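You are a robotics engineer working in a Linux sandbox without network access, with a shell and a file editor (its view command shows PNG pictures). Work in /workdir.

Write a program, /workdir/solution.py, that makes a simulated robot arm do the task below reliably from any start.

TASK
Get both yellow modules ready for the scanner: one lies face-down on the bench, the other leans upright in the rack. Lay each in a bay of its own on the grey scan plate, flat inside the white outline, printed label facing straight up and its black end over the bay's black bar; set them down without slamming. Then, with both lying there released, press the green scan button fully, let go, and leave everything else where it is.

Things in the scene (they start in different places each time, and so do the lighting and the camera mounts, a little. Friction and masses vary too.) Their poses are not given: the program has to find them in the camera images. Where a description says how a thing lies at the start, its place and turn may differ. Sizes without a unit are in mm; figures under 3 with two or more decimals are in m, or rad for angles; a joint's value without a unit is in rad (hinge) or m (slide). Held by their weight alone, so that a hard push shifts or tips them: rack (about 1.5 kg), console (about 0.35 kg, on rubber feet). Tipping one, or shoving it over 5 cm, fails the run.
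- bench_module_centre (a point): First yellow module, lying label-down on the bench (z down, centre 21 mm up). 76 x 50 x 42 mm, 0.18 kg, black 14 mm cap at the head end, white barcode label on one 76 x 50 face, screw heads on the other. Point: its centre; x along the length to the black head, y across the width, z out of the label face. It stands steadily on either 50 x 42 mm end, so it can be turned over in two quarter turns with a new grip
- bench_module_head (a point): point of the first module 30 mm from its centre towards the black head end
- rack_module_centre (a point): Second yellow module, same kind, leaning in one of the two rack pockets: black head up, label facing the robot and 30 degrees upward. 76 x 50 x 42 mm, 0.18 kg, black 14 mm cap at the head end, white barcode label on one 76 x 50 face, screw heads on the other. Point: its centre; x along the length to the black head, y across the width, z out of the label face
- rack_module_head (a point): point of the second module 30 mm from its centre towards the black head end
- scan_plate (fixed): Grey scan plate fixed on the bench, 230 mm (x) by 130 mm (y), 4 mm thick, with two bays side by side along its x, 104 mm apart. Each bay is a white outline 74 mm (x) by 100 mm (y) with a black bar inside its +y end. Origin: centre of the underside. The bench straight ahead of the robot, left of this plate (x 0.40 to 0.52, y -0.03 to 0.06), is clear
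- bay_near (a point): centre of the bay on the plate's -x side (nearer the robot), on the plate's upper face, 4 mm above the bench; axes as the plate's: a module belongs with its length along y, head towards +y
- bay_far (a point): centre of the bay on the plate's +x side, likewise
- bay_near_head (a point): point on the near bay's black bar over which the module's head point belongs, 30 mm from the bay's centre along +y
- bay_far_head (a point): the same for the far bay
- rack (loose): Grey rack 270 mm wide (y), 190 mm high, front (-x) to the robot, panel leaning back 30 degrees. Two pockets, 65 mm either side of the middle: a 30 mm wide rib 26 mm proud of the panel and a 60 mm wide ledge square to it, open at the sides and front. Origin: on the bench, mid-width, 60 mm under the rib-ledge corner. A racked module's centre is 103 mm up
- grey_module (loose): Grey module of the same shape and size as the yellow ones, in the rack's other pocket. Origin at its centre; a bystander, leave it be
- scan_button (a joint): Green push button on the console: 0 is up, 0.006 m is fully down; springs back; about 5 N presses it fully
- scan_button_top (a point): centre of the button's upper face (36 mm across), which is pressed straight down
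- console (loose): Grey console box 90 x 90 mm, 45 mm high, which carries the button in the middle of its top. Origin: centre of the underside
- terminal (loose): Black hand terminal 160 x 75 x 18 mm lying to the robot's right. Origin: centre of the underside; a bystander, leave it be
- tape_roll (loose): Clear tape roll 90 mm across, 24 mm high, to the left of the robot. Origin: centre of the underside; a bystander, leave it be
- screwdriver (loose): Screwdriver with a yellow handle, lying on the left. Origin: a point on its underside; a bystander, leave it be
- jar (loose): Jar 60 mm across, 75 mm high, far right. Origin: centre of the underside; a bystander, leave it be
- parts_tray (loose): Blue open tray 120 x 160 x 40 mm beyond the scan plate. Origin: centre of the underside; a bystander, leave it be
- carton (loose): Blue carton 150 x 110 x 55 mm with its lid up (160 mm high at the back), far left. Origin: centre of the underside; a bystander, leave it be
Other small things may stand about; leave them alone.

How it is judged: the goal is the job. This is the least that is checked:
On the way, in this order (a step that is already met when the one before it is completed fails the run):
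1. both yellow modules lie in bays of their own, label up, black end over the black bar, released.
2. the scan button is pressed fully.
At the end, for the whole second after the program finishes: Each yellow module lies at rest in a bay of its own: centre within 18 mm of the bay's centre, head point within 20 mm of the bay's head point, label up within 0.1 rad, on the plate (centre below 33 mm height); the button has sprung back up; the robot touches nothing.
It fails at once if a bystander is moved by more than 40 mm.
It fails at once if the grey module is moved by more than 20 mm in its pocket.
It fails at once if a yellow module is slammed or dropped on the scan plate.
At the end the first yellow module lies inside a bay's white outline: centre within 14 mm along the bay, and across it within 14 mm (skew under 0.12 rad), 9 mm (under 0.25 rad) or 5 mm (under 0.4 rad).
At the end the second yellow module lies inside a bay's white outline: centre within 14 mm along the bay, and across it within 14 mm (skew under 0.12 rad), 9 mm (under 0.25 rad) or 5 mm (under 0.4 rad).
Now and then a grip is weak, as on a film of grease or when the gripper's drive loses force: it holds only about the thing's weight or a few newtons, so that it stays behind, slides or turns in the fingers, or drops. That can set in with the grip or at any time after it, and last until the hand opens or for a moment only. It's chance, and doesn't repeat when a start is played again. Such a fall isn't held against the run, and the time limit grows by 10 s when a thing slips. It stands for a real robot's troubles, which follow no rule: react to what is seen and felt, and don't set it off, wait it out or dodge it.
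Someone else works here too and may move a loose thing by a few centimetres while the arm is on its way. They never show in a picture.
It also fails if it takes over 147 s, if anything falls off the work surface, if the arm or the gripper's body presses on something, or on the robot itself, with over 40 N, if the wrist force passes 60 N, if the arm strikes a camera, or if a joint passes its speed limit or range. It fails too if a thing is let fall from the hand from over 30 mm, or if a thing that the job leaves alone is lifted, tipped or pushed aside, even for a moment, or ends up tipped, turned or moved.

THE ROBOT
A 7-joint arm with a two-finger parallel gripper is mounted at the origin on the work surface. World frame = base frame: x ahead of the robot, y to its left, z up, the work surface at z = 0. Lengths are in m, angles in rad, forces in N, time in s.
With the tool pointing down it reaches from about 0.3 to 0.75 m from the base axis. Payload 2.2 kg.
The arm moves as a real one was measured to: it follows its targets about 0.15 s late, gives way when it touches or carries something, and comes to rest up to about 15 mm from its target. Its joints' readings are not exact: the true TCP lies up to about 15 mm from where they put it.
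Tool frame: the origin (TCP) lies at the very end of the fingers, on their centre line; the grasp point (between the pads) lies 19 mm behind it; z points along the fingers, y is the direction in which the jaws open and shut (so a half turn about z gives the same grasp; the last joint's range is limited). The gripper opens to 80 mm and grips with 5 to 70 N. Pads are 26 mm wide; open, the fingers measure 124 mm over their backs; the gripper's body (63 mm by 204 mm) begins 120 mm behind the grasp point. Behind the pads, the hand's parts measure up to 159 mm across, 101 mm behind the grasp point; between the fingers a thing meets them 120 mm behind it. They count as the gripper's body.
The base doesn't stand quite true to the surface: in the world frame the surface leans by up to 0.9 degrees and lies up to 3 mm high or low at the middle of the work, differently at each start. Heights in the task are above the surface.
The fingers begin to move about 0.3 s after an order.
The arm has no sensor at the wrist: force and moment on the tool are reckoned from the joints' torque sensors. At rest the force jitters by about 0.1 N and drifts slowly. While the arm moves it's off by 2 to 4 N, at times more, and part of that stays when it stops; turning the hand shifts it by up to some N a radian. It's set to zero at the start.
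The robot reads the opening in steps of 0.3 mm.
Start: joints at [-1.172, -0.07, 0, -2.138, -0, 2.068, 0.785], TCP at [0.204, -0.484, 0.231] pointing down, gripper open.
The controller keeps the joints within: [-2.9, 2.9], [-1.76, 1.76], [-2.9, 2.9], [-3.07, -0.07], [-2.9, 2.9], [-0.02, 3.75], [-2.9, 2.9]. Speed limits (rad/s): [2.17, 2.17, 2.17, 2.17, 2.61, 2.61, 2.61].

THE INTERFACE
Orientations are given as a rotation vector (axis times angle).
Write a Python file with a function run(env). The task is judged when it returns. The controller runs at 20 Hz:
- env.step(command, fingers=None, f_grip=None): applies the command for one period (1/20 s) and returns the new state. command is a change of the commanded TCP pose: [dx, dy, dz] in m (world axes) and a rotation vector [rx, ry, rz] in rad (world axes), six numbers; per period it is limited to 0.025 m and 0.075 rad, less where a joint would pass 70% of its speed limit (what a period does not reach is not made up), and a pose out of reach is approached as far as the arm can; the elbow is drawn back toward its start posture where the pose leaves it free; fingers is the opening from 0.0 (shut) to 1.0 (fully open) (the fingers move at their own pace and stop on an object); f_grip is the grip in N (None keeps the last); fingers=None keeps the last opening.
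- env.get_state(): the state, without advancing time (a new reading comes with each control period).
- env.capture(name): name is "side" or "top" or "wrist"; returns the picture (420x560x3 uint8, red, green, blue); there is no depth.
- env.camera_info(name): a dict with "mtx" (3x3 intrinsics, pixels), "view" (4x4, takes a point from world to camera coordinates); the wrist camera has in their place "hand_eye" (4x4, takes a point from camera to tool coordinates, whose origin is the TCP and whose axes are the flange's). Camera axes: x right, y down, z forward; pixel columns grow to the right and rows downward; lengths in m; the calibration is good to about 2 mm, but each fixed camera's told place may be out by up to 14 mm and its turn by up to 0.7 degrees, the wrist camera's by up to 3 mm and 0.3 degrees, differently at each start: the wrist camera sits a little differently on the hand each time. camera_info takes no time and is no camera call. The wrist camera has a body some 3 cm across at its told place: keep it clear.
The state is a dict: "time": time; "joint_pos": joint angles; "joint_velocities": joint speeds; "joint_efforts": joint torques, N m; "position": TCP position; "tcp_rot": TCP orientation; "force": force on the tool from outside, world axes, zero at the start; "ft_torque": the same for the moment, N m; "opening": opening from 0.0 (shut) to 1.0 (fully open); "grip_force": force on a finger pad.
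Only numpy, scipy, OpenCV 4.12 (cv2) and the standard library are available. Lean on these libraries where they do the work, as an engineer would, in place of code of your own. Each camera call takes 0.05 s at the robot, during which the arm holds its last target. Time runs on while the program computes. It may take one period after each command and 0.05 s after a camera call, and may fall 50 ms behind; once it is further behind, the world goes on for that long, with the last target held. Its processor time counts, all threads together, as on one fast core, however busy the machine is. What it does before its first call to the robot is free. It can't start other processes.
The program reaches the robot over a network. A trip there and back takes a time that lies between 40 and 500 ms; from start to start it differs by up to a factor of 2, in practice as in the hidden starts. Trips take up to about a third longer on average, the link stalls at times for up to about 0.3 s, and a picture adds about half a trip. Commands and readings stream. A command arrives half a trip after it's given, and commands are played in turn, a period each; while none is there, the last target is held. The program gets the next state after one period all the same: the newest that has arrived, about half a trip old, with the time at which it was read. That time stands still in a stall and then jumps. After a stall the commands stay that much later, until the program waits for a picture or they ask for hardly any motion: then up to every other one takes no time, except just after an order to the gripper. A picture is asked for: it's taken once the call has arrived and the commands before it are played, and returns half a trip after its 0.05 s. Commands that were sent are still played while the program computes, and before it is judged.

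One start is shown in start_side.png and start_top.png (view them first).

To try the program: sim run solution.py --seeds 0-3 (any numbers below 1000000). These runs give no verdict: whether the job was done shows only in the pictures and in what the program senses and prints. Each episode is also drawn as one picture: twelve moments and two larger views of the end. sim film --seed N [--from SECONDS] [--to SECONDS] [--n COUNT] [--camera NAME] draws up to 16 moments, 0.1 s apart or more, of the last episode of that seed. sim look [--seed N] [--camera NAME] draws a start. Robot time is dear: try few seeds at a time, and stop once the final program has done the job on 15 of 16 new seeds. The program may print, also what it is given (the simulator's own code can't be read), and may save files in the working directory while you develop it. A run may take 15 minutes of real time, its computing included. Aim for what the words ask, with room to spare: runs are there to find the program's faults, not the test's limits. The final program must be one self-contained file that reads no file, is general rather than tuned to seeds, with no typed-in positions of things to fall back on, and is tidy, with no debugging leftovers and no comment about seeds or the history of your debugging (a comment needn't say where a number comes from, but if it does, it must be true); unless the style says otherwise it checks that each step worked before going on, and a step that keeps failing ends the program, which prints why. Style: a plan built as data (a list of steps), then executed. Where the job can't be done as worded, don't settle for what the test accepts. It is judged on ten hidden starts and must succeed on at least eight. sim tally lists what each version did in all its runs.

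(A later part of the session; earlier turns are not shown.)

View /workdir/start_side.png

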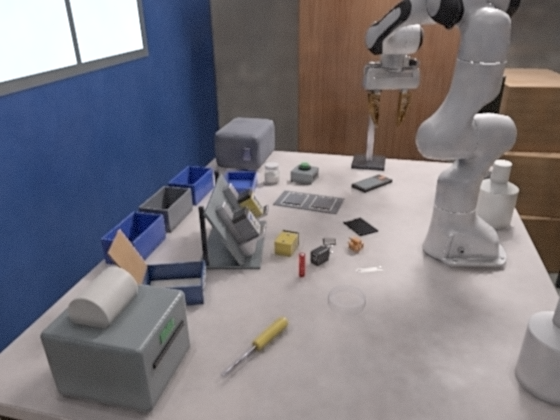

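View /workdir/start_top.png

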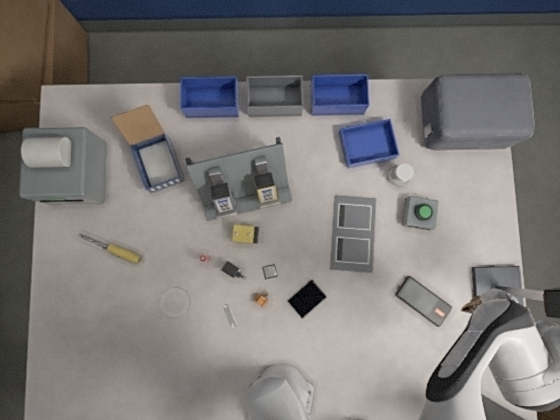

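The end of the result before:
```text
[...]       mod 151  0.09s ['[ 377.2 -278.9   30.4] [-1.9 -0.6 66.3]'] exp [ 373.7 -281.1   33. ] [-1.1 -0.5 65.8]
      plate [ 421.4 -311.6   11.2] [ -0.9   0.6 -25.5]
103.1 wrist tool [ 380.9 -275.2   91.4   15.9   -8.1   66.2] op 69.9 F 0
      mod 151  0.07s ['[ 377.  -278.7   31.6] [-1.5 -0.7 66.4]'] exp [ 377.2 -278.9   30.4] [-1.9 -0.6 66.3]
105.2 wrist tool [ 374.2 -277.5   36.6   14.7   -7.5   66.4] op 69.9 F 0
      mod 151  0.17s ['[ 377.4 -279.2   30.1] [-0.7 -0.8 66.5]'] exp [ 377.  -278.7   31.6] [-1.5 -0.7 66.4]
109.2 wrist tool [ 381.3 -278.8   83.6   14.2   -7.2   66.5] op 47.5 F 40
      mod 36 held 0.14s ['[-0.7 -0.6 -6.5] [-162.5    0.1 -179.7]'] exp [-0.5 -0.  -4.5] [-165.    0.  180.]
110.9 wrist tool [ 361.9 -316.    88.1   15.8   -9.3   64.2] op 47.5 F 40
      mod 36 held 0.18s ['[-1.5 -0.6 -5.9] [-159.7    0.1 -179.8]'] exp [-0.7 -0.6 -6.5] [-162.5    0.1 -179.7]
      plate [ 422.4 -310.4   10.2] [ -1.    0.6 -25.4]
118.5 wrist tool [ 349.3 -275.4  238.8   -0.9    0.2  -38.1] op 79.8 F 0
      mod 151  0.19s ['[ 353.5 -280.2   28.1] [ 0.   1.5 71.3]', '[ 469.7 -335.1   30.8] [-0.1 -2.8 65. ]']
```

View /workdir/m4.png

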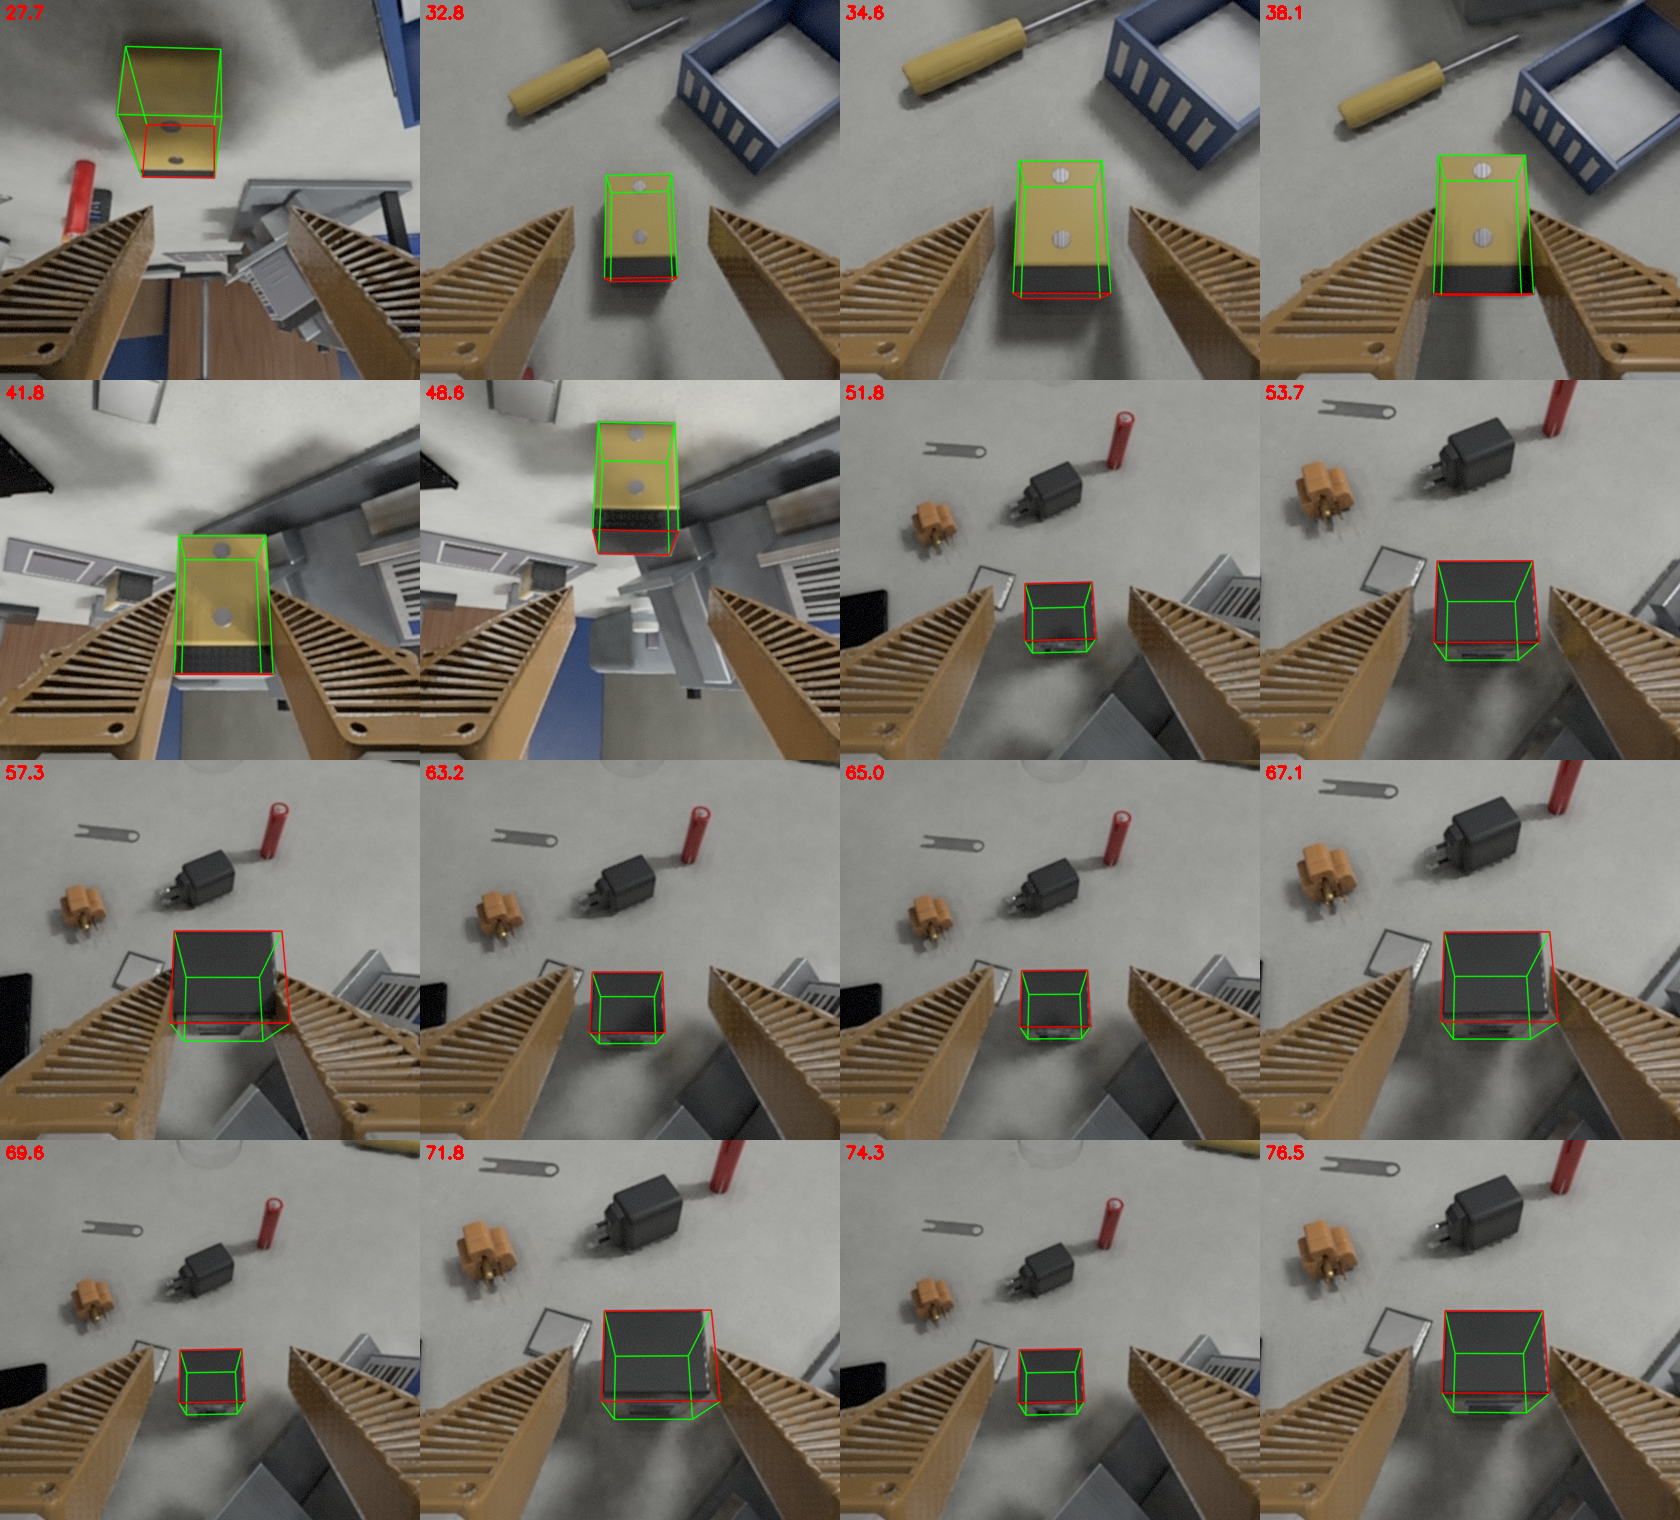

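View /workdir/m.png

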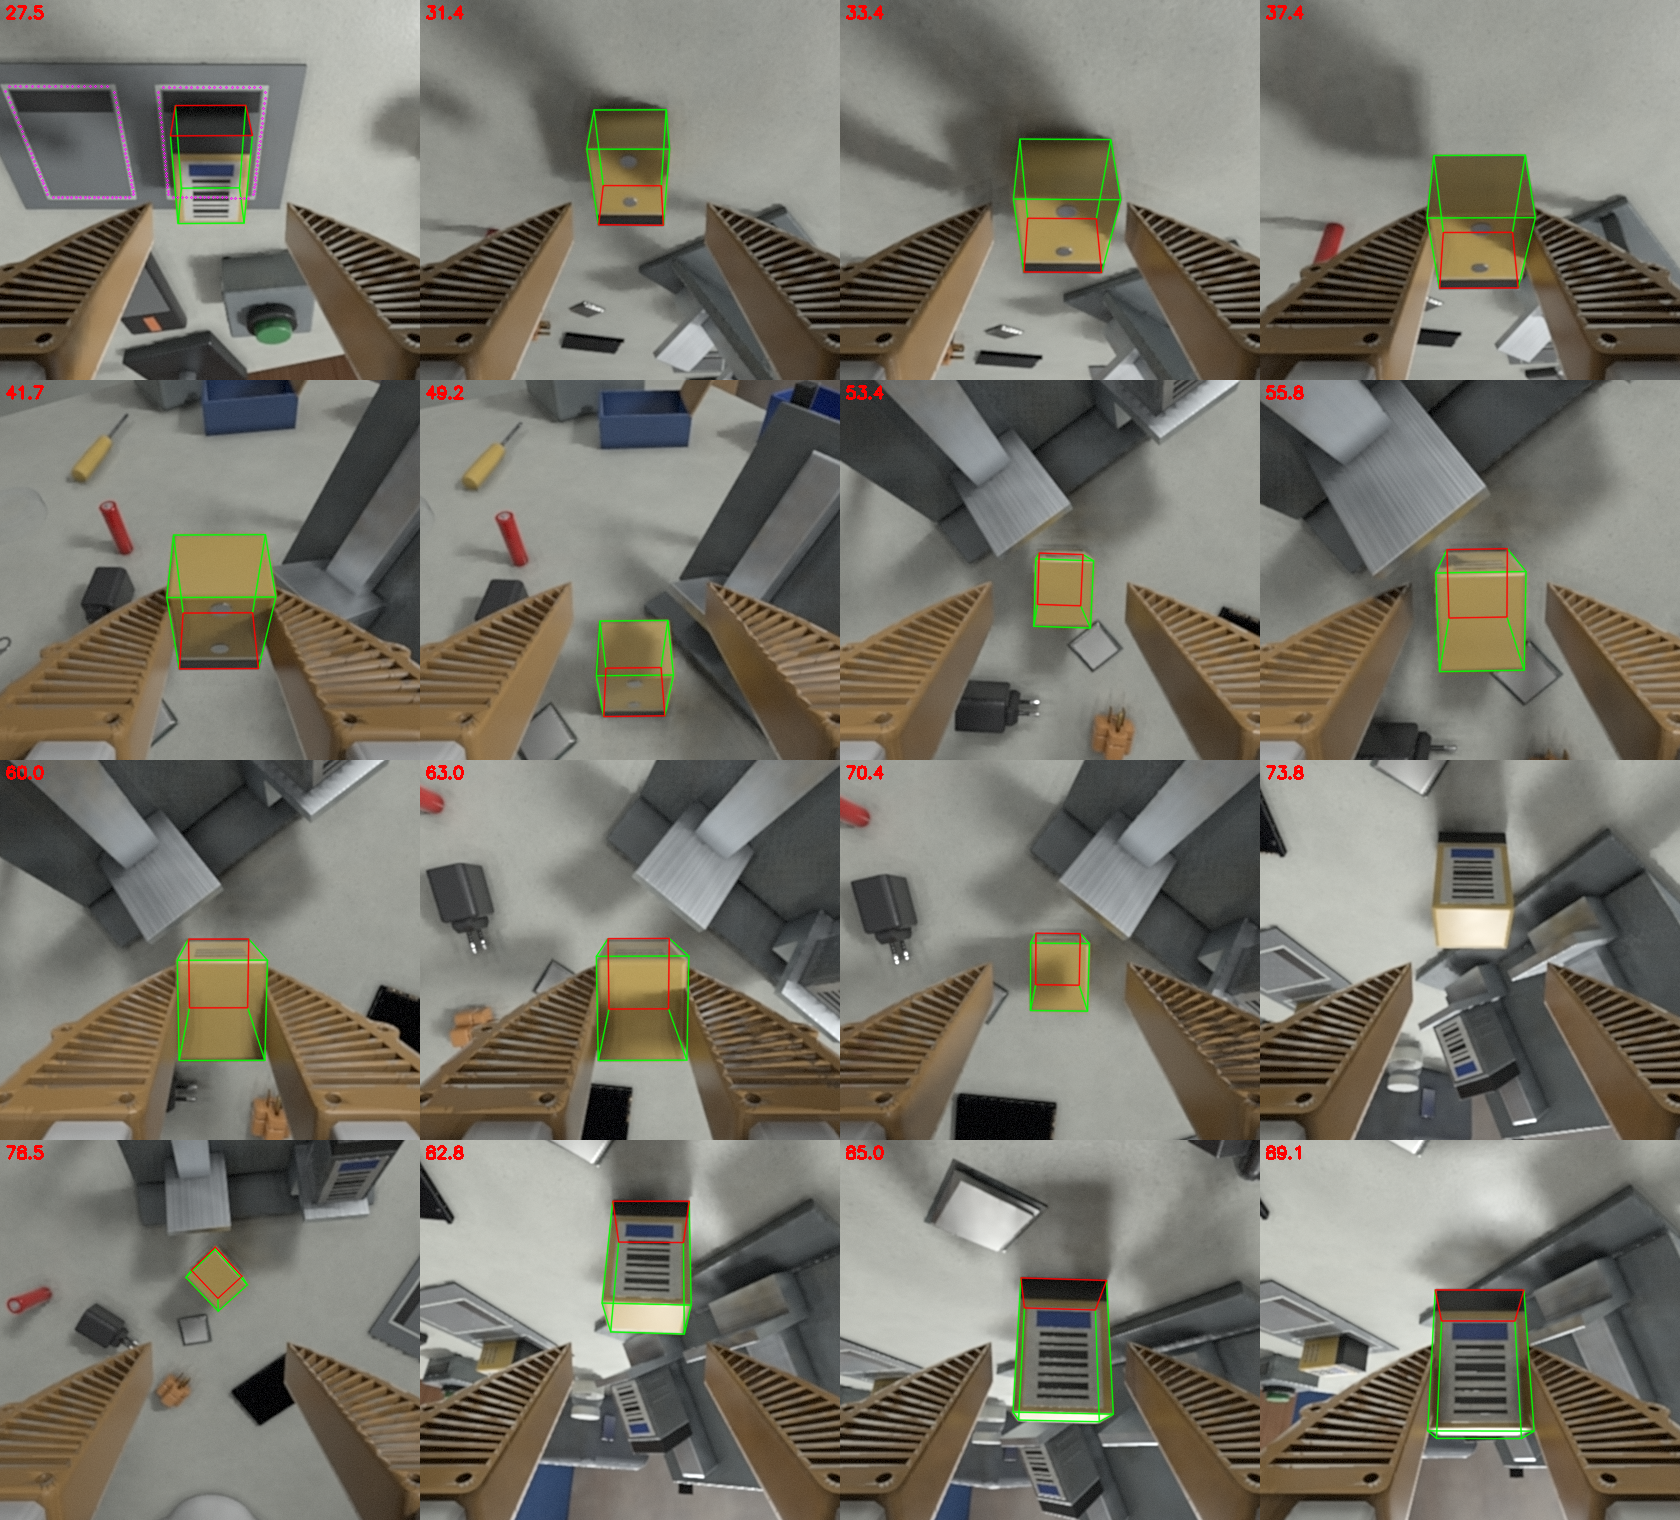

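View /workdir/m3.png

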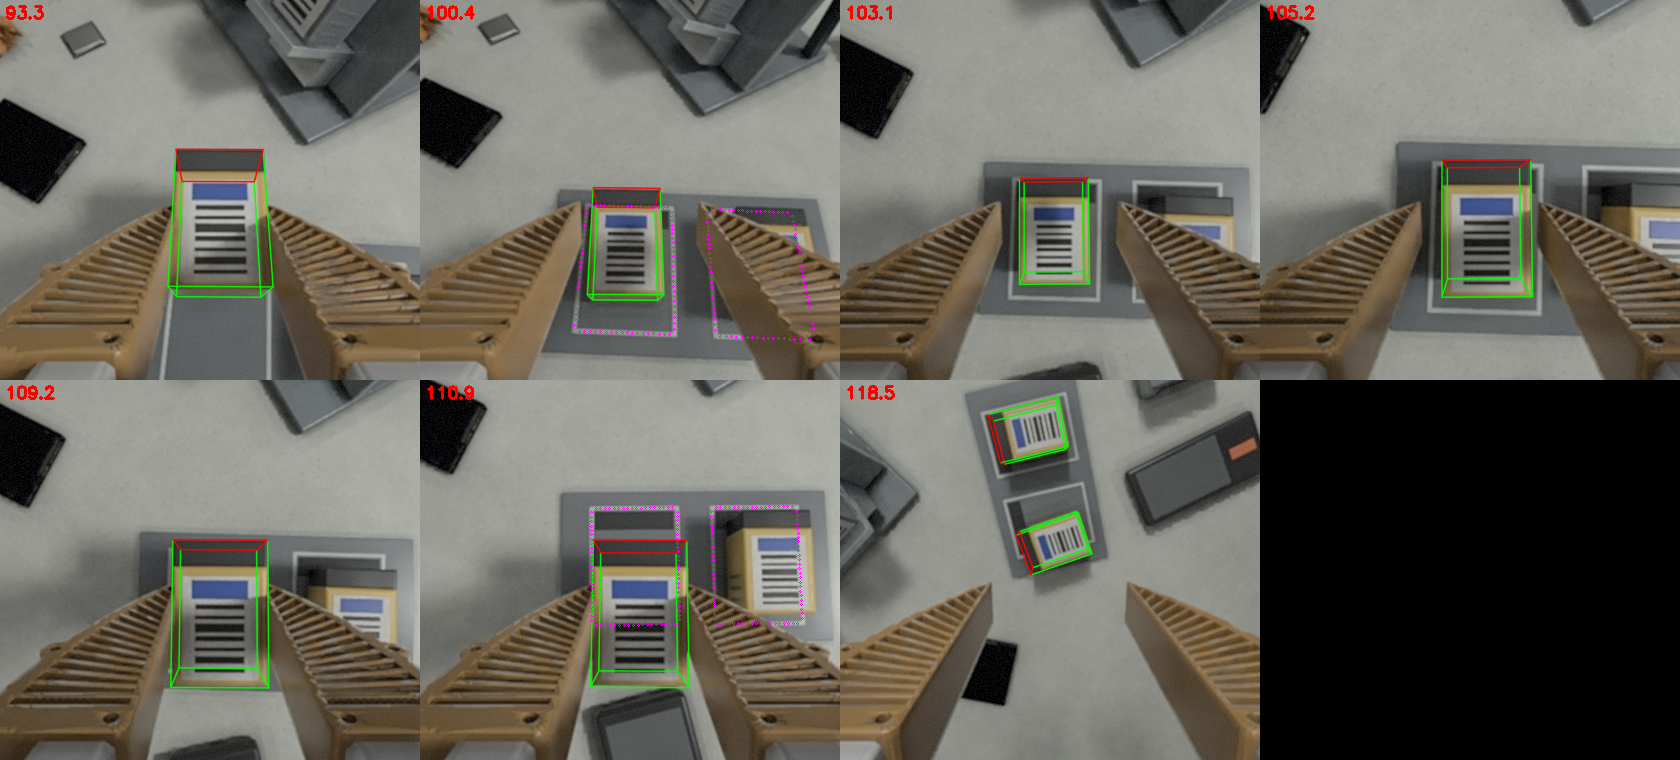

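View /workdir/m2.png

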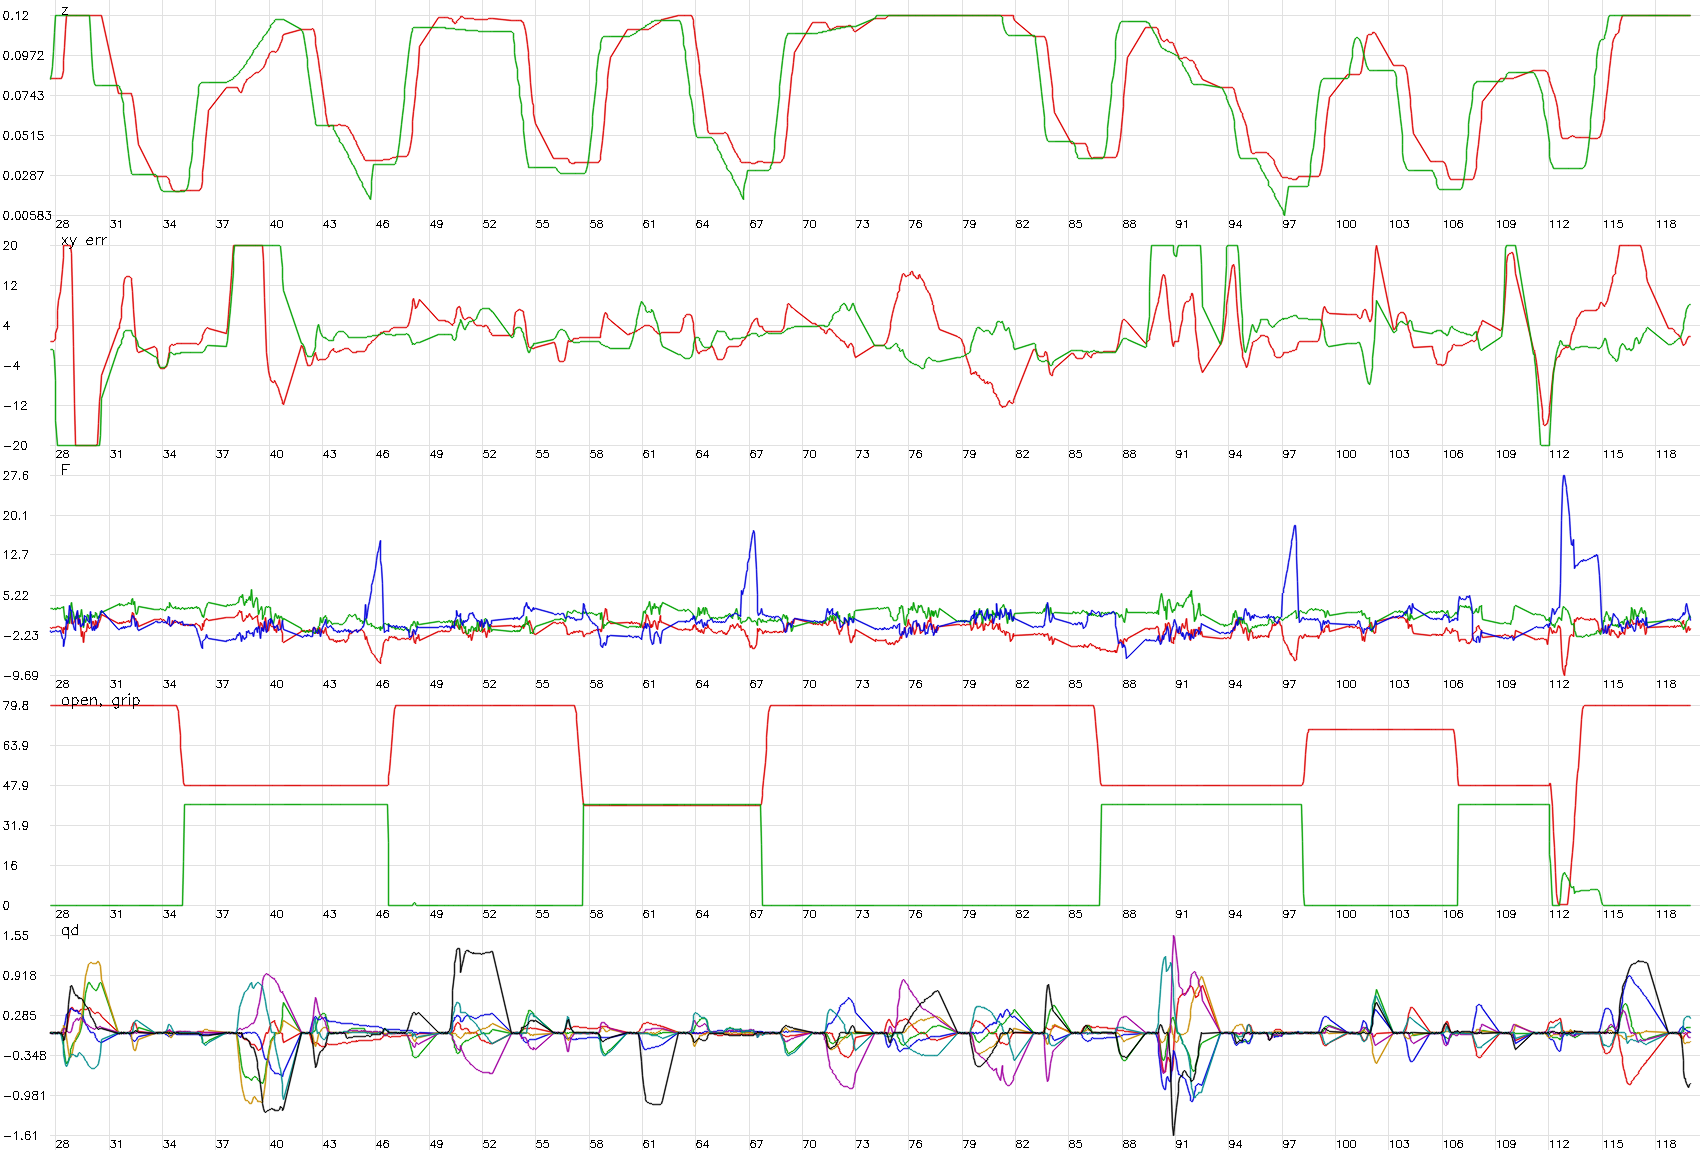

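```bash
cd /workdir && cat src/a_head.py src/b_vision.py
```

```bash
cd /workdir && cat src/c_plan.py
```

```bash
cd /workdir && head -c 29000 src/d_job.py
```

```bash
cd /workdir && tail -c +29001 src/d_job.py; cat src/z_dev.py an.py replay.py; wc src/*; ls d old
```

```text
"""Lay both yellow modules label-up in the scan plate's bays, then press the scan button.

The program surveys the bench, builds a plan (a list of Steps) by searching a graph of
grips and resting poses, and executes it. Every step checks its own result. After a failed
step the plan is built anew from what the cameras then show; a step that keeps failing ends
the program, which prints why.

Poses are 4x4 matrices; lengths are in m and angles in rad unless marked otherwise.
"""
import copy
import functools
import itertools
from collections import Counter
from dataclasses import dataclass

import cv2
import numpy as np
from scipy.optimize import least_squares
from scipy.sparse import csr_matrix
from scipy.sparse.csgraph import dijkstra
from scipy.spatial.transform import Rotation

cv2.setNumThreads(1)

# The things. A module's axes: x to the black head, y across, z out of the label.
MODULE_HALF = np.array([0.038, 0.025, 0.021])
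CAP_X = 0.024                                # where the black cap begins
LABEL = (-0.036, 0.019, 0.020)               # on the label face: from x, to x, half width
BLUE_BAR = (0.007, 0.016, 0.0145)            # the label's heading, likewise
PLATE_HALF = np.array([0.115, 0.065])
PLATE_THICKNESS = 0.004
BAY_HALF = np.array([0.037, 0.050])
BAY_X = {"near bay": -0.052, "far bay": 0.052}
RACK_LEAN = np.radians(30)
RACK_MODULE_HEIGHT = 0.103
POCKET_Y = 0.065
BUTTON_RADIUS = 0.0174                       # as it shows in pictures, without its rim
BUTTON_HEIGHT = 0.065                        # first guess, corrected by its apparent size
BUTTON_TRAVEL = 0.006
CLEAR_PATCH = np.array([[0.40, -0.03], [0.52, 0.06]])

# The robot.
PERIOD = 0.05
MAX_OPENING = 0.08
GRASP_POINT = 0.019                          # behind the TCP
GRIP_FORCE = 40.0
REST_JOINTS = np.array([-1.172, -0.07, 0.0, -2.138, 0.0, 2.068, 0.785])
JOINT_RANGE = np.array([[-2.9, -1.76, -2.9, -3.07, -2.9, -0.02, -2.9],
                        [2.9, 1.76, 2.9, -0.07, 2.9, 3.75, 2.9]])
SPEED_LIMITS = np.array([2.17, 2.17, 2.17, 2.17, 2.61, 2.61, 2.61])
LINKS = [(0, 0.333, 0), (0, 0, -1), (0, 0.316, 1), (0.0825, 0, 1),       # modified DH: a, d,
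         (-0.0825, 0.384, -1), (0, 0, 1), (0.088, 0, 1)]                 # quarter turns
TOOL_LENGTH = 0.3123                         # from the last joint's origin to the TCP
FLANGE_DEPTH = 0.205                         # from the flange to the TCP
# True joint angles less their readings, calibrated by viewing fixed things from many postures.
JOINT_OFFSETS = np.radians([0, 0.6, 0.45, 0.22, 1.17, -0.8, -1.9])
ELBOW_PULL = np.array([0, 0, 0.6, 0, 0.47, 0, 0])        # towards the rest posture, per second
# The arm gives way like springs at the flange and in the joints, held back by joint friction.
FLANGE_STIFFNESS = np.diag([750.0, 750, 750, 15, 15, 15])
JOINT_STIFFNESS = np.diag([40.0, 30, 50, 25, 35, 25, 10])
JOINT_FRICTION = np.array([0.45, 0.75, 0.45, 0.45, 0.47, 0.75, 0.26])


class StepFailed(Exception):
    """A step's check showed that it did not work."""


# ---------------------------------------------------------------- geometry

def turn(axis, angle):
    return Rotation.from_euler(axis, angle).as_matrix()


def pose(rotation=np.eye(3), position=(0, 0, 0)):
    result = np.eye(4)
    result[:3, :3], result[:3, 3] = rotation, position
    return result


def shifted(frame, offset):
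    return pose(frame[:3, :3], frame[:3, 3] + offset)


def raised(frame, height):
    return shifted(frame, (0, 0, height))


def transform(frame, points):
    return np.asarray(points) @ frame[:3, :3].T + frame[:3, 3]


def difference(a, b):
    """Distance and angle between two poses."""
    cosine = (np.trace(a[:3, :3].T @ b[:3, :3]) - 1) / 2
    return np.linalg.norm(a[:3, 3] - b[:3, 3]), np.arccos(np.clip(cosine, -1, 1))


def twist(start, end):
    """The shift and the rotation vector, in world axes, from one pose to another."""
    return np.concatenate([end[:3, 3] - start[:3, 3],
                           cv2.Rodrigues(end[:3, :3] @ start[:3, :3].T)[0].ravel()])


def alike(a, b, distance, degrees=np.inf):
    apart, angle = difference(a, b)
    return apart < distance and angle < np.radians(degrees)


def grid(*axes):
    return np.stack(np.meshgrid(*axes, indexing="ij"), -1).reshape(-1, len(axes))


def box_corners(half):
    return grid(*[(-h, h) for h in half])


def box_points(low, high, spacing=0.015):
    """Points on the surface of an axis-aligned box."""
    points = grid(*[np.linspace(a, b, int(np.ceil((b - a) / spacing)) + 1)
                    for a, b in zip(low, high)])
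    return points[(np.isclose(points, low) | np.isclose(points, high)).any(1)]


def half_height(rotation):
    """How far a module so turned reaches above and below its centre."""
    return np.abs(rotation[..., 2, :3]) @ MODULE_HALF


LABEL_UP = np.eye(3)
LABEL_DOWN = turn("x", np.pi)
RESTING_FACES = [LABEL_UP, LABEL_DOWN] + [turn(axis, side * np.pi / 2)
                                          for axis in "xy" for side in (1, -1)]
RACKED = turn("y", RACK_LEAN - np.pi / 2)


def yawed(rotations, degrees):
    return np.array([turn("z", np.radians(yaw)) @ r for r in rotations for yaw in degrees])


def bay_pose(plate, bay):
    """Where a module belongs in a bay. The plate's pose is that of its upper face."""
    return plate @ pose(turn("z", np.pi / 2), (BAY_X[bay], 0, MODULE_HALF[2]))


# ---------------------------------------------------------------- vision

FINGER_OUTLINE = np.array([(x, y, z) for x in (-0.013, 0.013) for y, z in
                           [(0, 0), (0.038, -0.085), (0.04, -0.15), (0, -0.15)]])


class Camera:
    """A camera at some pose, and the part of its picture that the fingers cover."""

    def __init__(self, mtx, frame, finger_hulls=()):
        self.mtx, self.frame = mtx, frame
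        self.fingers = self.mask(finger_hulls, margin=6)

    def relative_to(self, frame):
        camera = copy.copy(self)
        camera.frame = np.linalg.inv(frame) @ self.frame
        return camera

    def project(self, points):
        rays = (np.asarray(points) - self.frame[:3, 3]) @ self.frame[:3, :3] @ self.mtx.T
        return rays[..., :2] / np.maximum(rays[..., 2:], 1e-3)

    def cast(self, pixels, height):
        """The points at a height that the pixels show."""
        pixels = np.asarray(pixels, float)
        rays = np.concatenate([pixels, np.ones_like(pixels[..., :1])], -1)
        rays = rays @ (self.frame[:3, :3] @ np.linalg.inv(self.mtx)).T
        return self.frame[:3, 3] + rays * ((height - self.frame[2, 3]) / rays[..., 2])[..., None]

    def pixels_per_metre(self, point):
        return self.mtx[0, 0] / max((point - self.frame[:3, 3]) @ self.frame[:3, 2], 0.05)

    def mask(self, hulls, margin):
        """The pixels that the convex hulls of some point sets cover."""
        mask = np.zeros((420, 560), np.uint8)
        for points in hulls:
            hull = cv2.convexHull(self.project(points).round().astype(np.int32))
            cv2.fillConvexPoly(mask, hull, 1)
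            cv2.polylines(mask, [hull], True, 1, 2 * margin)
        return mask > 0

    def open_pixels(self, modules):
        """1 where the bench shows past the fingers and some modules, 0 elsewhere."""
        hulls = [transform(module, box_corners(MODULE_HALF)) for module in modules]
        covered = self.fingers | self.mask(hulls, margin=4)
        return np.pad(~covered[3:-3, 3:-3], 3).astype(np.float32)


class View(Camera):
    """A camera's picture, reduced to the colour channels that the searches use."""

    def __init__(self, image, *camera):
        super().__init__(*camera)
        some = image[::6, ::6].reshape(-1, 3) + 1.0
        greys = some[(some.min(1) > 0.72 * some.max(1)) & (some.max(1) > 50)]
        white = np.median(greys / greys.mean(1, keepdims=True), 0) * np.percentile(greys, 70)
        self.rgb = cv2.GaussianBlur(image / white.astype(np.float32), (0, 0), 0.7)
        red, green, blue = cv2.split(self.rgb)
        self.grey = (red + green + blue) / 3
        # Yellow is measured so that grey and the fingers' brown both come out as zero.
        brown = self.fingers & (red - green > 0.04)
        ratio = np.median((green - blue)[brown] / (red - green)[brown]) if brown.any() else 1.1
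        self.yellow = green - blue - 1.08 * ratio * np.maximum(red - green, 0)
        chroma = (red + green) / 2 - blue - 1.5 * np.maximum(green - red, 0)
        self.boosted = np.minimum(3 * self.yellow, chroma)       # for yellows close to that brown
        self.yellowness = self.boosted / (0.8 * np.maximum(red, green) + 0.3)
        self.blueness = (blue - np.maximum(red, green)) / (blue + 0.1)
        self.greenness = (green - np.maximum(red, blue)) / (green + 0.1)


def sample(image, pixels):
    pixels = np.asarray(pixels, np.float32)
    return cv2.remap(image.astype(np.float32, copy=False), pixels[..., 0], pixels[..., 1],
                     cv2.INTER_LINEAR, borderMode=cv2.BORDER_REPLICATE)


def blobs(mask, least_area):
    """The pixels (column, row) of each connected patch, largest first."""
    count, labels, stats, _ = cv2.connectedComponentsWithStats(mask.astype(np.uint8))
    order = sorted(range(1, count), key=lambda i: -stats[i, cv2.CC_STAT_AREA])
    return [cv2.findNonZero((labels == i).astype(np.uint8))[:, 0]
            for i in order if stats[i, cv2.CC_STAT_AREA] >= least_area]


def line_samples(corners, spacing):
    """Points along a closed polygon, with each one's direction and the number of its side."""
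    for side, (a, b) in enumerate(zip(corners, np.roll(corners, -1, 0))):
        length = np.linalg.norm(b - a)
        count = max(round(length / spacing), 1)
        for share in (np.arange(count) + 1) / (count + 1):
            yield a + share * (b - a), (b - a) / length, side


def fit_lines(view, guess, spread, visible_lines, respond):
    """Refine a pose so that a model's lines fall on the picture's.

    visible_lines(pose) gives points and directions in the model's frame, and a tag for each;
    respond(pixels, tags) rates the pixels on a cut across each line; spread is how far the
    guess may be out (x, y, z and turns about them). Returns the pose, the share of points
    that it matches, and their tags.
    """
    def moved(change):
        rotation = cv2.Rodrigues(change[3:] * spread[3:])[0]
        return pose(rotation @ guess[:3, :3], guess[:3, 3] + change[:3] * spread[:3])

    change = np.zeros(6)
    for metres in (0.009, 0.005, 0.002):
        reach = 1 + max(round(metres * view.pixels_per_metre(guess[:3, 3])), 1)
        frame = moved(change)
        points, directions, tags = visible_lines(frame)
        if len(points) < 12:
            return guess, 0.0, tags[:0]
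        pixels = view.project(transform(frame, points))
        along = view.project(transform(frame, points + 1e-3 * directions)) - pixels
        along /= np.linalg.norm(along, axis=1, keepdims=True) + 1e-9
        across = along[:, ::-1] * (-1, 1)
        offsets = np.arange(-reach - 1, reach + 1.01, 0.5)
        cuts = pixels[:, None] + offsets[:, None] * across[:, None]
        response = np.mean([respond(cuts + step * along[:, None], tags) for step in (-1.5, 0, 1.5)], 0)
        peaks = response * (response >= cv2.dilate(response, np.ones((1, 5))))
        peak = np.argmax((peaks * np.exp(-0.5 * (offsets / reach) ** 2))[:, 2:-2], 1) + 2
        left, top, right = (response[np.arange(len(peak)), peak + i] for i in (-1, 0, 1))
        found = (top > 1) & (top >= left) & (top >= right)
        if found.sum() < 12:
            return guess, 0.0, tags[:0]
        offset = offsets[peak] + 0.25 * (right - left) / np.maximum(2 * top - left - right, 1e-6)
        goal = ((pixels * across).sum(1) + offset)[found]

        def misses(change, points=points[found], across=across[found], goal=goal):
            return (view.project(transform(moved(change), points)) * across).sum(1) - goal

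        def residuals(change, softness=reach / 4):
            miss = misses(change)
            return np.concatenate([miss / (1 + (miss / softness) ** 2) ** 0.35, change])

        change = least_squares(residuals, change, method="lm", ftol=1e-3, xtol=1e-3).x
    matched = tags[found][np.abs(misses(change)) < 1.5]
    return moved(change), len(matched) / len(points), matched


YELLOW, BLACK, WHITE, BLUE = range(4)
PAINT_WEIGHTS = np.array([1, 0.6, 0.6, 2], np.float32)


def module_skin():
    """Patches of a module's surface: centres, normals scaled by area, and paint."""
    counts, rows = np.array([11, 7, 6]), []
    size = 2 * MODULE_HALF / counts
    for axis, side in itertools.product(range(3), (1, -1)):
        axes = [(np.arange(n) + 0.5) * s - h for n, s, h in zip(counts, size, MODULE_HALF)]
        axes[axis] = [side * MODULE_HALF[axis]]
        for point in grid(*axes):
            paint = BLACK if point[0] > CAP_X else YELLOW
            for colour, (low, high, half) in ((WHITE, LABEL), (BLUE, BLUE_BAR)):
                if (axis, side) == (2, 1) and low < point[0] < high and abs(point[1]) < half:
                    paint = colour
            rows.append((point, side * np.eye(3)[axis] * size.prod() / size[axis], paint))
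    return [np.array(column) for column in zip(*rows)]


def module_outline():
    """Points on the borders of a module's paint: place, direction (paint to its left), normal
    of its face, normal of the face that continues the same paint (or zero), and paint."""
    rows = []
    length, width, depth = MODULE_HALF
    parts = [(YELLOW, (-length, -width, -depth), (CAP_X, width, depth), (1, 0, 0)),
             (BLACK, (CAP_X, -width, -depth), (length, width, depth), (-1, 0, 0))]
    for (paint, low, high, joint), axis, side in itertools.product(parts, range(3), (1, -1)):
        centre, half = np.add(high, low) / 2, np.subtract(high, low) / 2
        normal, u, v = np.roll(np.eye(3), -axis, 0) * [[side], [1], [side]]
        if np.allclose(normal, joint):
            continue
        corners = centre + half * np.array([normal + u - v, normal + u + v,
                                            normal - u + v, normal - u - v])
        for point, direction, i in line_samples(corners, 0.005):
            beyond = (u, v, -u, -v)[i]
            at_joint = np.allclose(beyond, joint)
            label_at_rim = paint == YELLOW and normal[2] > 0 and beyond[0] < 0
            if not label_at_rim and not (at_joint and paint == BLACK):
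                rows.append((point, direction, normal, 0 * beyond if at_joint else beyond, paint))
    for paint, (low, high, half) in ((WHITE, LABEL), (BLUE, BLUE_BAR)):
        corners = np.array([(low, -half, depth), (high, -half, depth),
                            (high, half, depth), (low, half, depth)])
        rows += [(point, direction, (0, 0, 1), (0, 0, 0), paint)
                 for point, direction, i in line_samples(corners, 0.005) if i < 3]
    return [np.array(column) for column in zip(*rows)]


SKIN = module_skin()
OUTLINE = module_outline()
# How far a first guess may be out: along x, y and z, and turned about them.
RESTING_SPREAD = np.array([0.03, 0.03, 0.008, 0.02, 0.02, 0.5])
PLATE_SPREAD = np.array([0.03, 0.03, 0.008, 0.01, 0.01, 0.05])
HELD_SPREAD = np.array([0.02, 0.005, 0.02, 0.01, 0.05, 0.01])


class Patch:
    """A patch of a view that may show a module, against which poses are tried. For a module in
    the hand, the view is relative to the tool."""

    def __init__(self, view, pixels, in_hand):
        self.view, self.pixels, self.in_hand = view, pixels, in_hand
        self.spread = HELD_SPREAD if in_hand else RESTING_SPREAD
        columns, rows = pixels.T
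        strength = view.yellowness / max(np.percentile(view.yellowness[rows, columns], 80), 0.1)
        of_nearby = view.boosted / np.maximum(cv2.dilate(view.boosted, np.ones((7, 7))), 0.01)
        yellow = np.clip(np.minimum(3.5 * strength - 0.6, 3 * of_nearby - 1), 0, 1)
        brightness = view.grey / max(np.percentile(view.grey[rows, columns], 70), 0.8)
        black = np.clip((0.9 - brightness) / 0.45, 0, 1)
        blue = np.clip(view.blueness / 0.15 - 0.5, 0, 1)
        self.shown = np.pad((~view.fingers | (yellow > 0.9))[1:-1, 1:-1], 1).astype(np.float32)
        self.evidence = np.stack([weight * (2 * paint - 1) * self.shown for weight, paint
                                  in zip(PAINT_WEIGHTS, (yellow, black, 1 - yellow, blue))])

    def lay_out(self, rotations, centres):
        """Pixels and pixel areas of the skin's patches, for many poses at once."""
        points, normals, _ = SKIN
        points = points @ rotations.transpose(0, 2, 1) + centres[:, None]
        to_camera = self.view.frame[:3, 3] - points
        facing = np.maximum((normals @ rotations.transpose(0, 2, 1) * to_camera).sum(-1), 0)
        depth = np.maximum(-to_camera @ self.view.frame[:3, 2], 0.05)
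        return self.view.project(points), facing * self.view.mtx[0, 0] ** 2 / depth ** 3

    def look_up(self, pixels, paint):
        columns, rows = np.clip(pixels[..., 0], 0, 559), np.clip(pixels[..., 1], 0, 419)
        return self.evidence[paint, rows, columns]

    def guesses(self, rotations, heights):
        """For each rotation, the pose at its height that explains most pixels; best first."""
        middle = self.pixels.mean(0)
        centres = self.view.cast(np.tile(middle, (len(heights), 1)), heights)
        step = 0.007 * self.view.pixels_per_metre(centres.mean(0))
        reach = np.maximum(np.ptp(self.pixels, axis=0) / 2 - 2 * step, 4 * step)
        shifts = grid(*[np.arange(-r, r + 1, step) for r in reach]).round().astype(np.int16)
        results = []
        for rotation, height, pixels, areas in zip(rotations, heights,
                                                   *self.lay_out(rotations, centres)):
            seen = np.flatnonzero(areas)
            scores = self.look_up(pixels[seen].round().astype(np.int16) + shifts[:, None],
                                  SKIN[2][seen]) @ areas[seen]
            centre = self.view.cast(middle + shifts[np.argmax(scores)], height)
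            results.append((scores.max(), pose(rotation, centre)))
        return [frame for _, frame in sorted(results, key=lambda result: -result[0])]

    def rate(self, frame):
        """Pixels that a pose explains, and their share of the most it could explain."""
        pixels, areas = (x[0] for x in self.lay_out(frame[None, :3, :3], frame[None, :3, 3]))
        score = self.look_up(pixels.round().astype(int), SKIN[2]) @ areas
        most = PAINT_WEIGHTS[SKIN[2]] * areas
        return score, score / max(most @ sample(self.shown, pixels[None])[0], 0.7 * most.sum(), 1)

    def refine(self, guess):
        def visible_lines(frame):
            points, directions, normals, beyond, paint = OUTLINE
            to_camera = transform(np.linalg.inv(frame), self.view.frame[:3, 3]) - points
            to_camera /= np.linalg.norm(to_camera, axis=1, keepdims=True)
            inward = points + 0.003 * np.cross(normals, directions)
            shown = sample(self.shown, self.view.project(transform(frame, inward))[None])[0]
            facing = (normals * to_camera).sum(1) > np.where(paint < WHITE, 0.03, 0.3)
            end_on = abs((directions * to_camera).sum(1)) > 0.95
            keep = facing & ((beyond * to_camera).sum(1) <= 0.03) & ~end_on & (shown > 0.5)
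            if self.in_hand:                 # the pads bulge over the edges that they press on
                x, y, z = transform(frame, points).T
                keep &= (x > 0.016) | (z > 0.004) | (abs(y) < 0.9 * abs(y).max())
            return points[keep], directions[keep], paint[keep]

        def respond(pixels, paint):
            to_yellow = np.gradient(sample(self.view.yellow, pixels), axis=1) / 0.003
            to_bright = np.gradient(sample(self.view.grey, pixels), axis=1) / 0.01
            return np.choose(paint[:, None], [-to_yellow, to_bright, to_yellow, to_bright])

        return fit_lines(self.view, guess, self.spread, visible_lines, respond)[:2]

    def best_fit(self, rotations, heights, expected):
        """The quality and pose of the best fit, or None. A module turned like the expected pose
        is favoured over one that fits about as well."""
        tried = [] if expected is None else self.guesses(expected[None, :3, :3], expected[2, 3:])
        for guess in self.guesses(rotations, heights):
            if len(tried) < 4 and not any(alike(guess, other, 0.02, 17) for other in tried):
                tried.append(guess)
        fits = []
        for guess in tried:
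            frame, matched = self.refine(guess)
            score, quality = self.rate(frame)
            score *= 1.08 if expected is not None and guess is tried[0] else 1
            score *= 1 + 0.3 * matched - 0.02 * ((frame - guess)[2, 3] / self.spread[2]) ** 2
            if matched > 0.45 and quality > 0.55:
                fits.append((score, quality, frame))
        return max(fits, key=lambda fit: fit[0])[1:] if fits else None


def find_modules(view, rotations, heights, near, within, expected=None, in_hand=False):
    """Poses of the yellow modules in a view, best match first.

    A module is taken to be turned like one of the rotations, with its centre at the height that
    goes with it and within some distance of the point near.
    """
    def close(fit):
        return fit and np.linalg.norm(fit[1][:3, 3] - near) < within

    heights = np.broadcast_to(heights, len(rotations))
    mask = ((view.yellowness > 0.06) & ~view.fingers).astype(np.uint8)
    mask = cv2.morphologyEx(cv2.medianBlur(mask, 3), cv2.MORPH_CLOSE, np.ones((5, 5)))
    fits = [Patch(view, pixels, in_hand).best_fit(rotations, heights, expected)
            for pixels in blobs(mask, least_area=60)
            if np.percentile(view.yellowness[pixels[:, 1], pixels[:, 0]], 80) > 0.1
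            and np.linalg.norm(view.cast(pixels.mean(0), near[2]) - near) < within + 0.05]
    if expected is not None and not any(map(close, fits)):       # it may show little yellow
        outline = view.mask([transform(expected, box_corners(MODULE_HALF))], margin=1)
        fits = [Patch(view, pixels, in_hand).best_fit(expected[None, :3, :3], expected[2, 3:], None)
                for pixels in blobs(outline, least_area=60)]
    modules = []
    for _, frame in sorted(filter(close, fits), key=lambda fit: -fit[0]):
        if not any(alike(frame, other, 0.035) for other in modules):
            modules.append(frame)
    return modules


def bay_outlines():
    corners = np.array([(1, -1, 0), (1, 1, 0), (-1, 1, 0), (-1, -1, 0)]) * (*BAY_HALF, 0)
    rows = [row for x in BAY_X.values() for row in line_samples(corners + (x, 0, 0), 0.004)]
    points, directions, sides = (np.array(column) for column in zip(*rows))
    return points, directions, sides % 2


BAY_LINES = bay_outlines()


def open_bay_lines(camera, open_pixels, plate):
    """The points of the bays' outlines that show, their directions, and 1 for those along x."""
    keep = sample(open_pixels, camera.project(transform(plate, BAY_LINES[0]))[None])[0] > 0.9
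    return [column[keep] for column in BAY_LINES]


def search_plate(view):
    """The plate's rough pose, by matching its drawing against the rectified top picture."""
    cell, size = 0.003, 91
    to_bench = np.array([[cell, 0, 0.15], [0, cell, -0.6], [0, 0, PLATE_THICKNESS], [0, 0, 1]])
    homography = view.mtx @ np.linalg.inv(view.frame)[:3] @ to_bench
    bench = cv2.warpPerspective(view.grey, homography, (230, 400),
                                flags=cv2.WARP_INVERSE_MAP | cv2.INTER_LINEAR)
    x, y = np.meshgrid(*[(np.arange(3 * size) - (3 * size - 1) / 2) * cell / 3] * 2)
    drawing = np.where((abs(x) < PLATE_HALF[0]) & (abs(y) < PLATE_HALF[1]), 0.6, 1.0)
    for bay_x in BAY_X.values():
        outside = np.maximum(abs(x - bay_x) - BAY_HALF[0], abs(y) - BAY_HALF[1])
        drawing[(outside < 0) & (y > 0.032)] = 0.3
        drawing[abs(outside) < 0.002] = 1.1
    drawing = cv2.resize(drawing.astype(np.float32), (size, size), interpolation=cv2.INTER_AREA)
    bench, drawing = (cv2.GaussianBlur(image, (0, 0), 0.8) - cv2.GaussianBlur(image, (0, 0), 4)
                      for image in (bench, drawing))
    matches = []
    for yaw in range(-180, 180, 4):
        turned = cv2.warpAffine(drawing, cv2.getRotationMatrix2D((size // 2,) * 2, -yaw, 1),
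                                (size, size))
        _, score, _, corner = cv2.minMaxLoc(cv2.matchTemplate(bench, turned, cv2.TM_CCOEFF_NORMED))
        centre = to_bench[:3] @ (corner[0] + size // 2, corner[1] + size // 2, 1)
        matches.append((score, pose(turn("z", np.radians(yaw)), centre)))
    score, plate = max(matches, key=lambda match: match[0])
    return plate if score > 0.4 else None


def fit_plate(view, guess, modules, within):
    """The plate's pose from the bays' white outlines, or None if too little of them shows."""
    scale = view.pixels_per_metre(guess[:3, 3])
    shown = view.open_pixels(modules)
    width = 2 * round(0.004 * scale) + 3
    ridges = cv2.morphologyEx(np.log(view.grey + 0.05), cv2.MORPH_TOPHAT, np.ones((width, width)))
    ridges = cv2.GaussianBlur(ridges, (0, 0), max(0.001 * scale, 0.5)) * shown
    pixels = view.project(transform(guess, BAY_LINES[0]))
    shifts = grid(*[np.arange(-within * scale, within * scale, 1.5)] * 2)
    scores = sample(np.minimum(cv2.GaussianBlur(ridges, (0, 0), 2), 0.2),
                    pixels + shifts[:, None]).sum(1)
    centre = view.cast(view.project(guess[:3, 3]) + shifts[np.argmax(scores)], guess[2, 3])
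    plate, share, matched = fit_lines(view, pose(guess[:3, :3], centre), PLATE_SPREAD,
                                      lambda frame: open_bay_lines(view, shown, frame),
                                      lambda cuts, _: sample(ridges, cuts) / 0.07)
    return plate if share > 0.6 and np.bincount(matched, minlength=2).min() >= 6 else None


def find_button(view, height):
    """The centre of the green button's upper face: where it would be at a height, and where
    its apparent size puts it. None if it isn't in the view."""
    for pixels in blobs(view.greenness > 0.07, least_area=40):
        green = (view.greenness * view.rgb[..., 1])[pixels[:, 1], pixels[:, 0]]
        face = view.cast(pixels[green > 0.5 * np.percentile(green, 70)], height)
        radii = 2 * np.sqrt(np.linalg.eigvalsh(np.cov(face[:, :2].T)))
        if 0.7 < BUTTON_RADIUS / radii[0] < 1.4 and radii[1] < 1.4 * radii[0]:
            centre, camera = face.mean(0), view.frame[:3, 3]
            return centre, camera + (centre - camera) * BUTTON_RADIUS / radii[0]
    return None


def find_rack(view, module):
    """The rack's pose and the grey module's, from a racked yellow module and the blue bar on
    the grey one's label in the other pocket."""
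    bar = transform(module, (np.mean(BLUE_BAR[:2]), 0, MODULE_HALF[2]))
    for pixels in blobs(view.blueness > 0.2, least_area=20):
        apart = view.cast(pixels.mean(0), bar[2]) - bar
        side = np.sign(apart @ module[:3, 1])
        if np.linalg.norm(apart - side * 2 * POCKET_Y * module[:3, 1]) < 0.03:
            yaw = turn("z", np.arctan2(-side * apart[0], side * apart[1]))
            rack = pose(yaw, module[:3, 3] + apart / 2 - (0, 0, RACK_MODULE_HEIGHT))
            return rack, pose(yaw @ RACKED, module[:3, 3] + apart)
    return None
```

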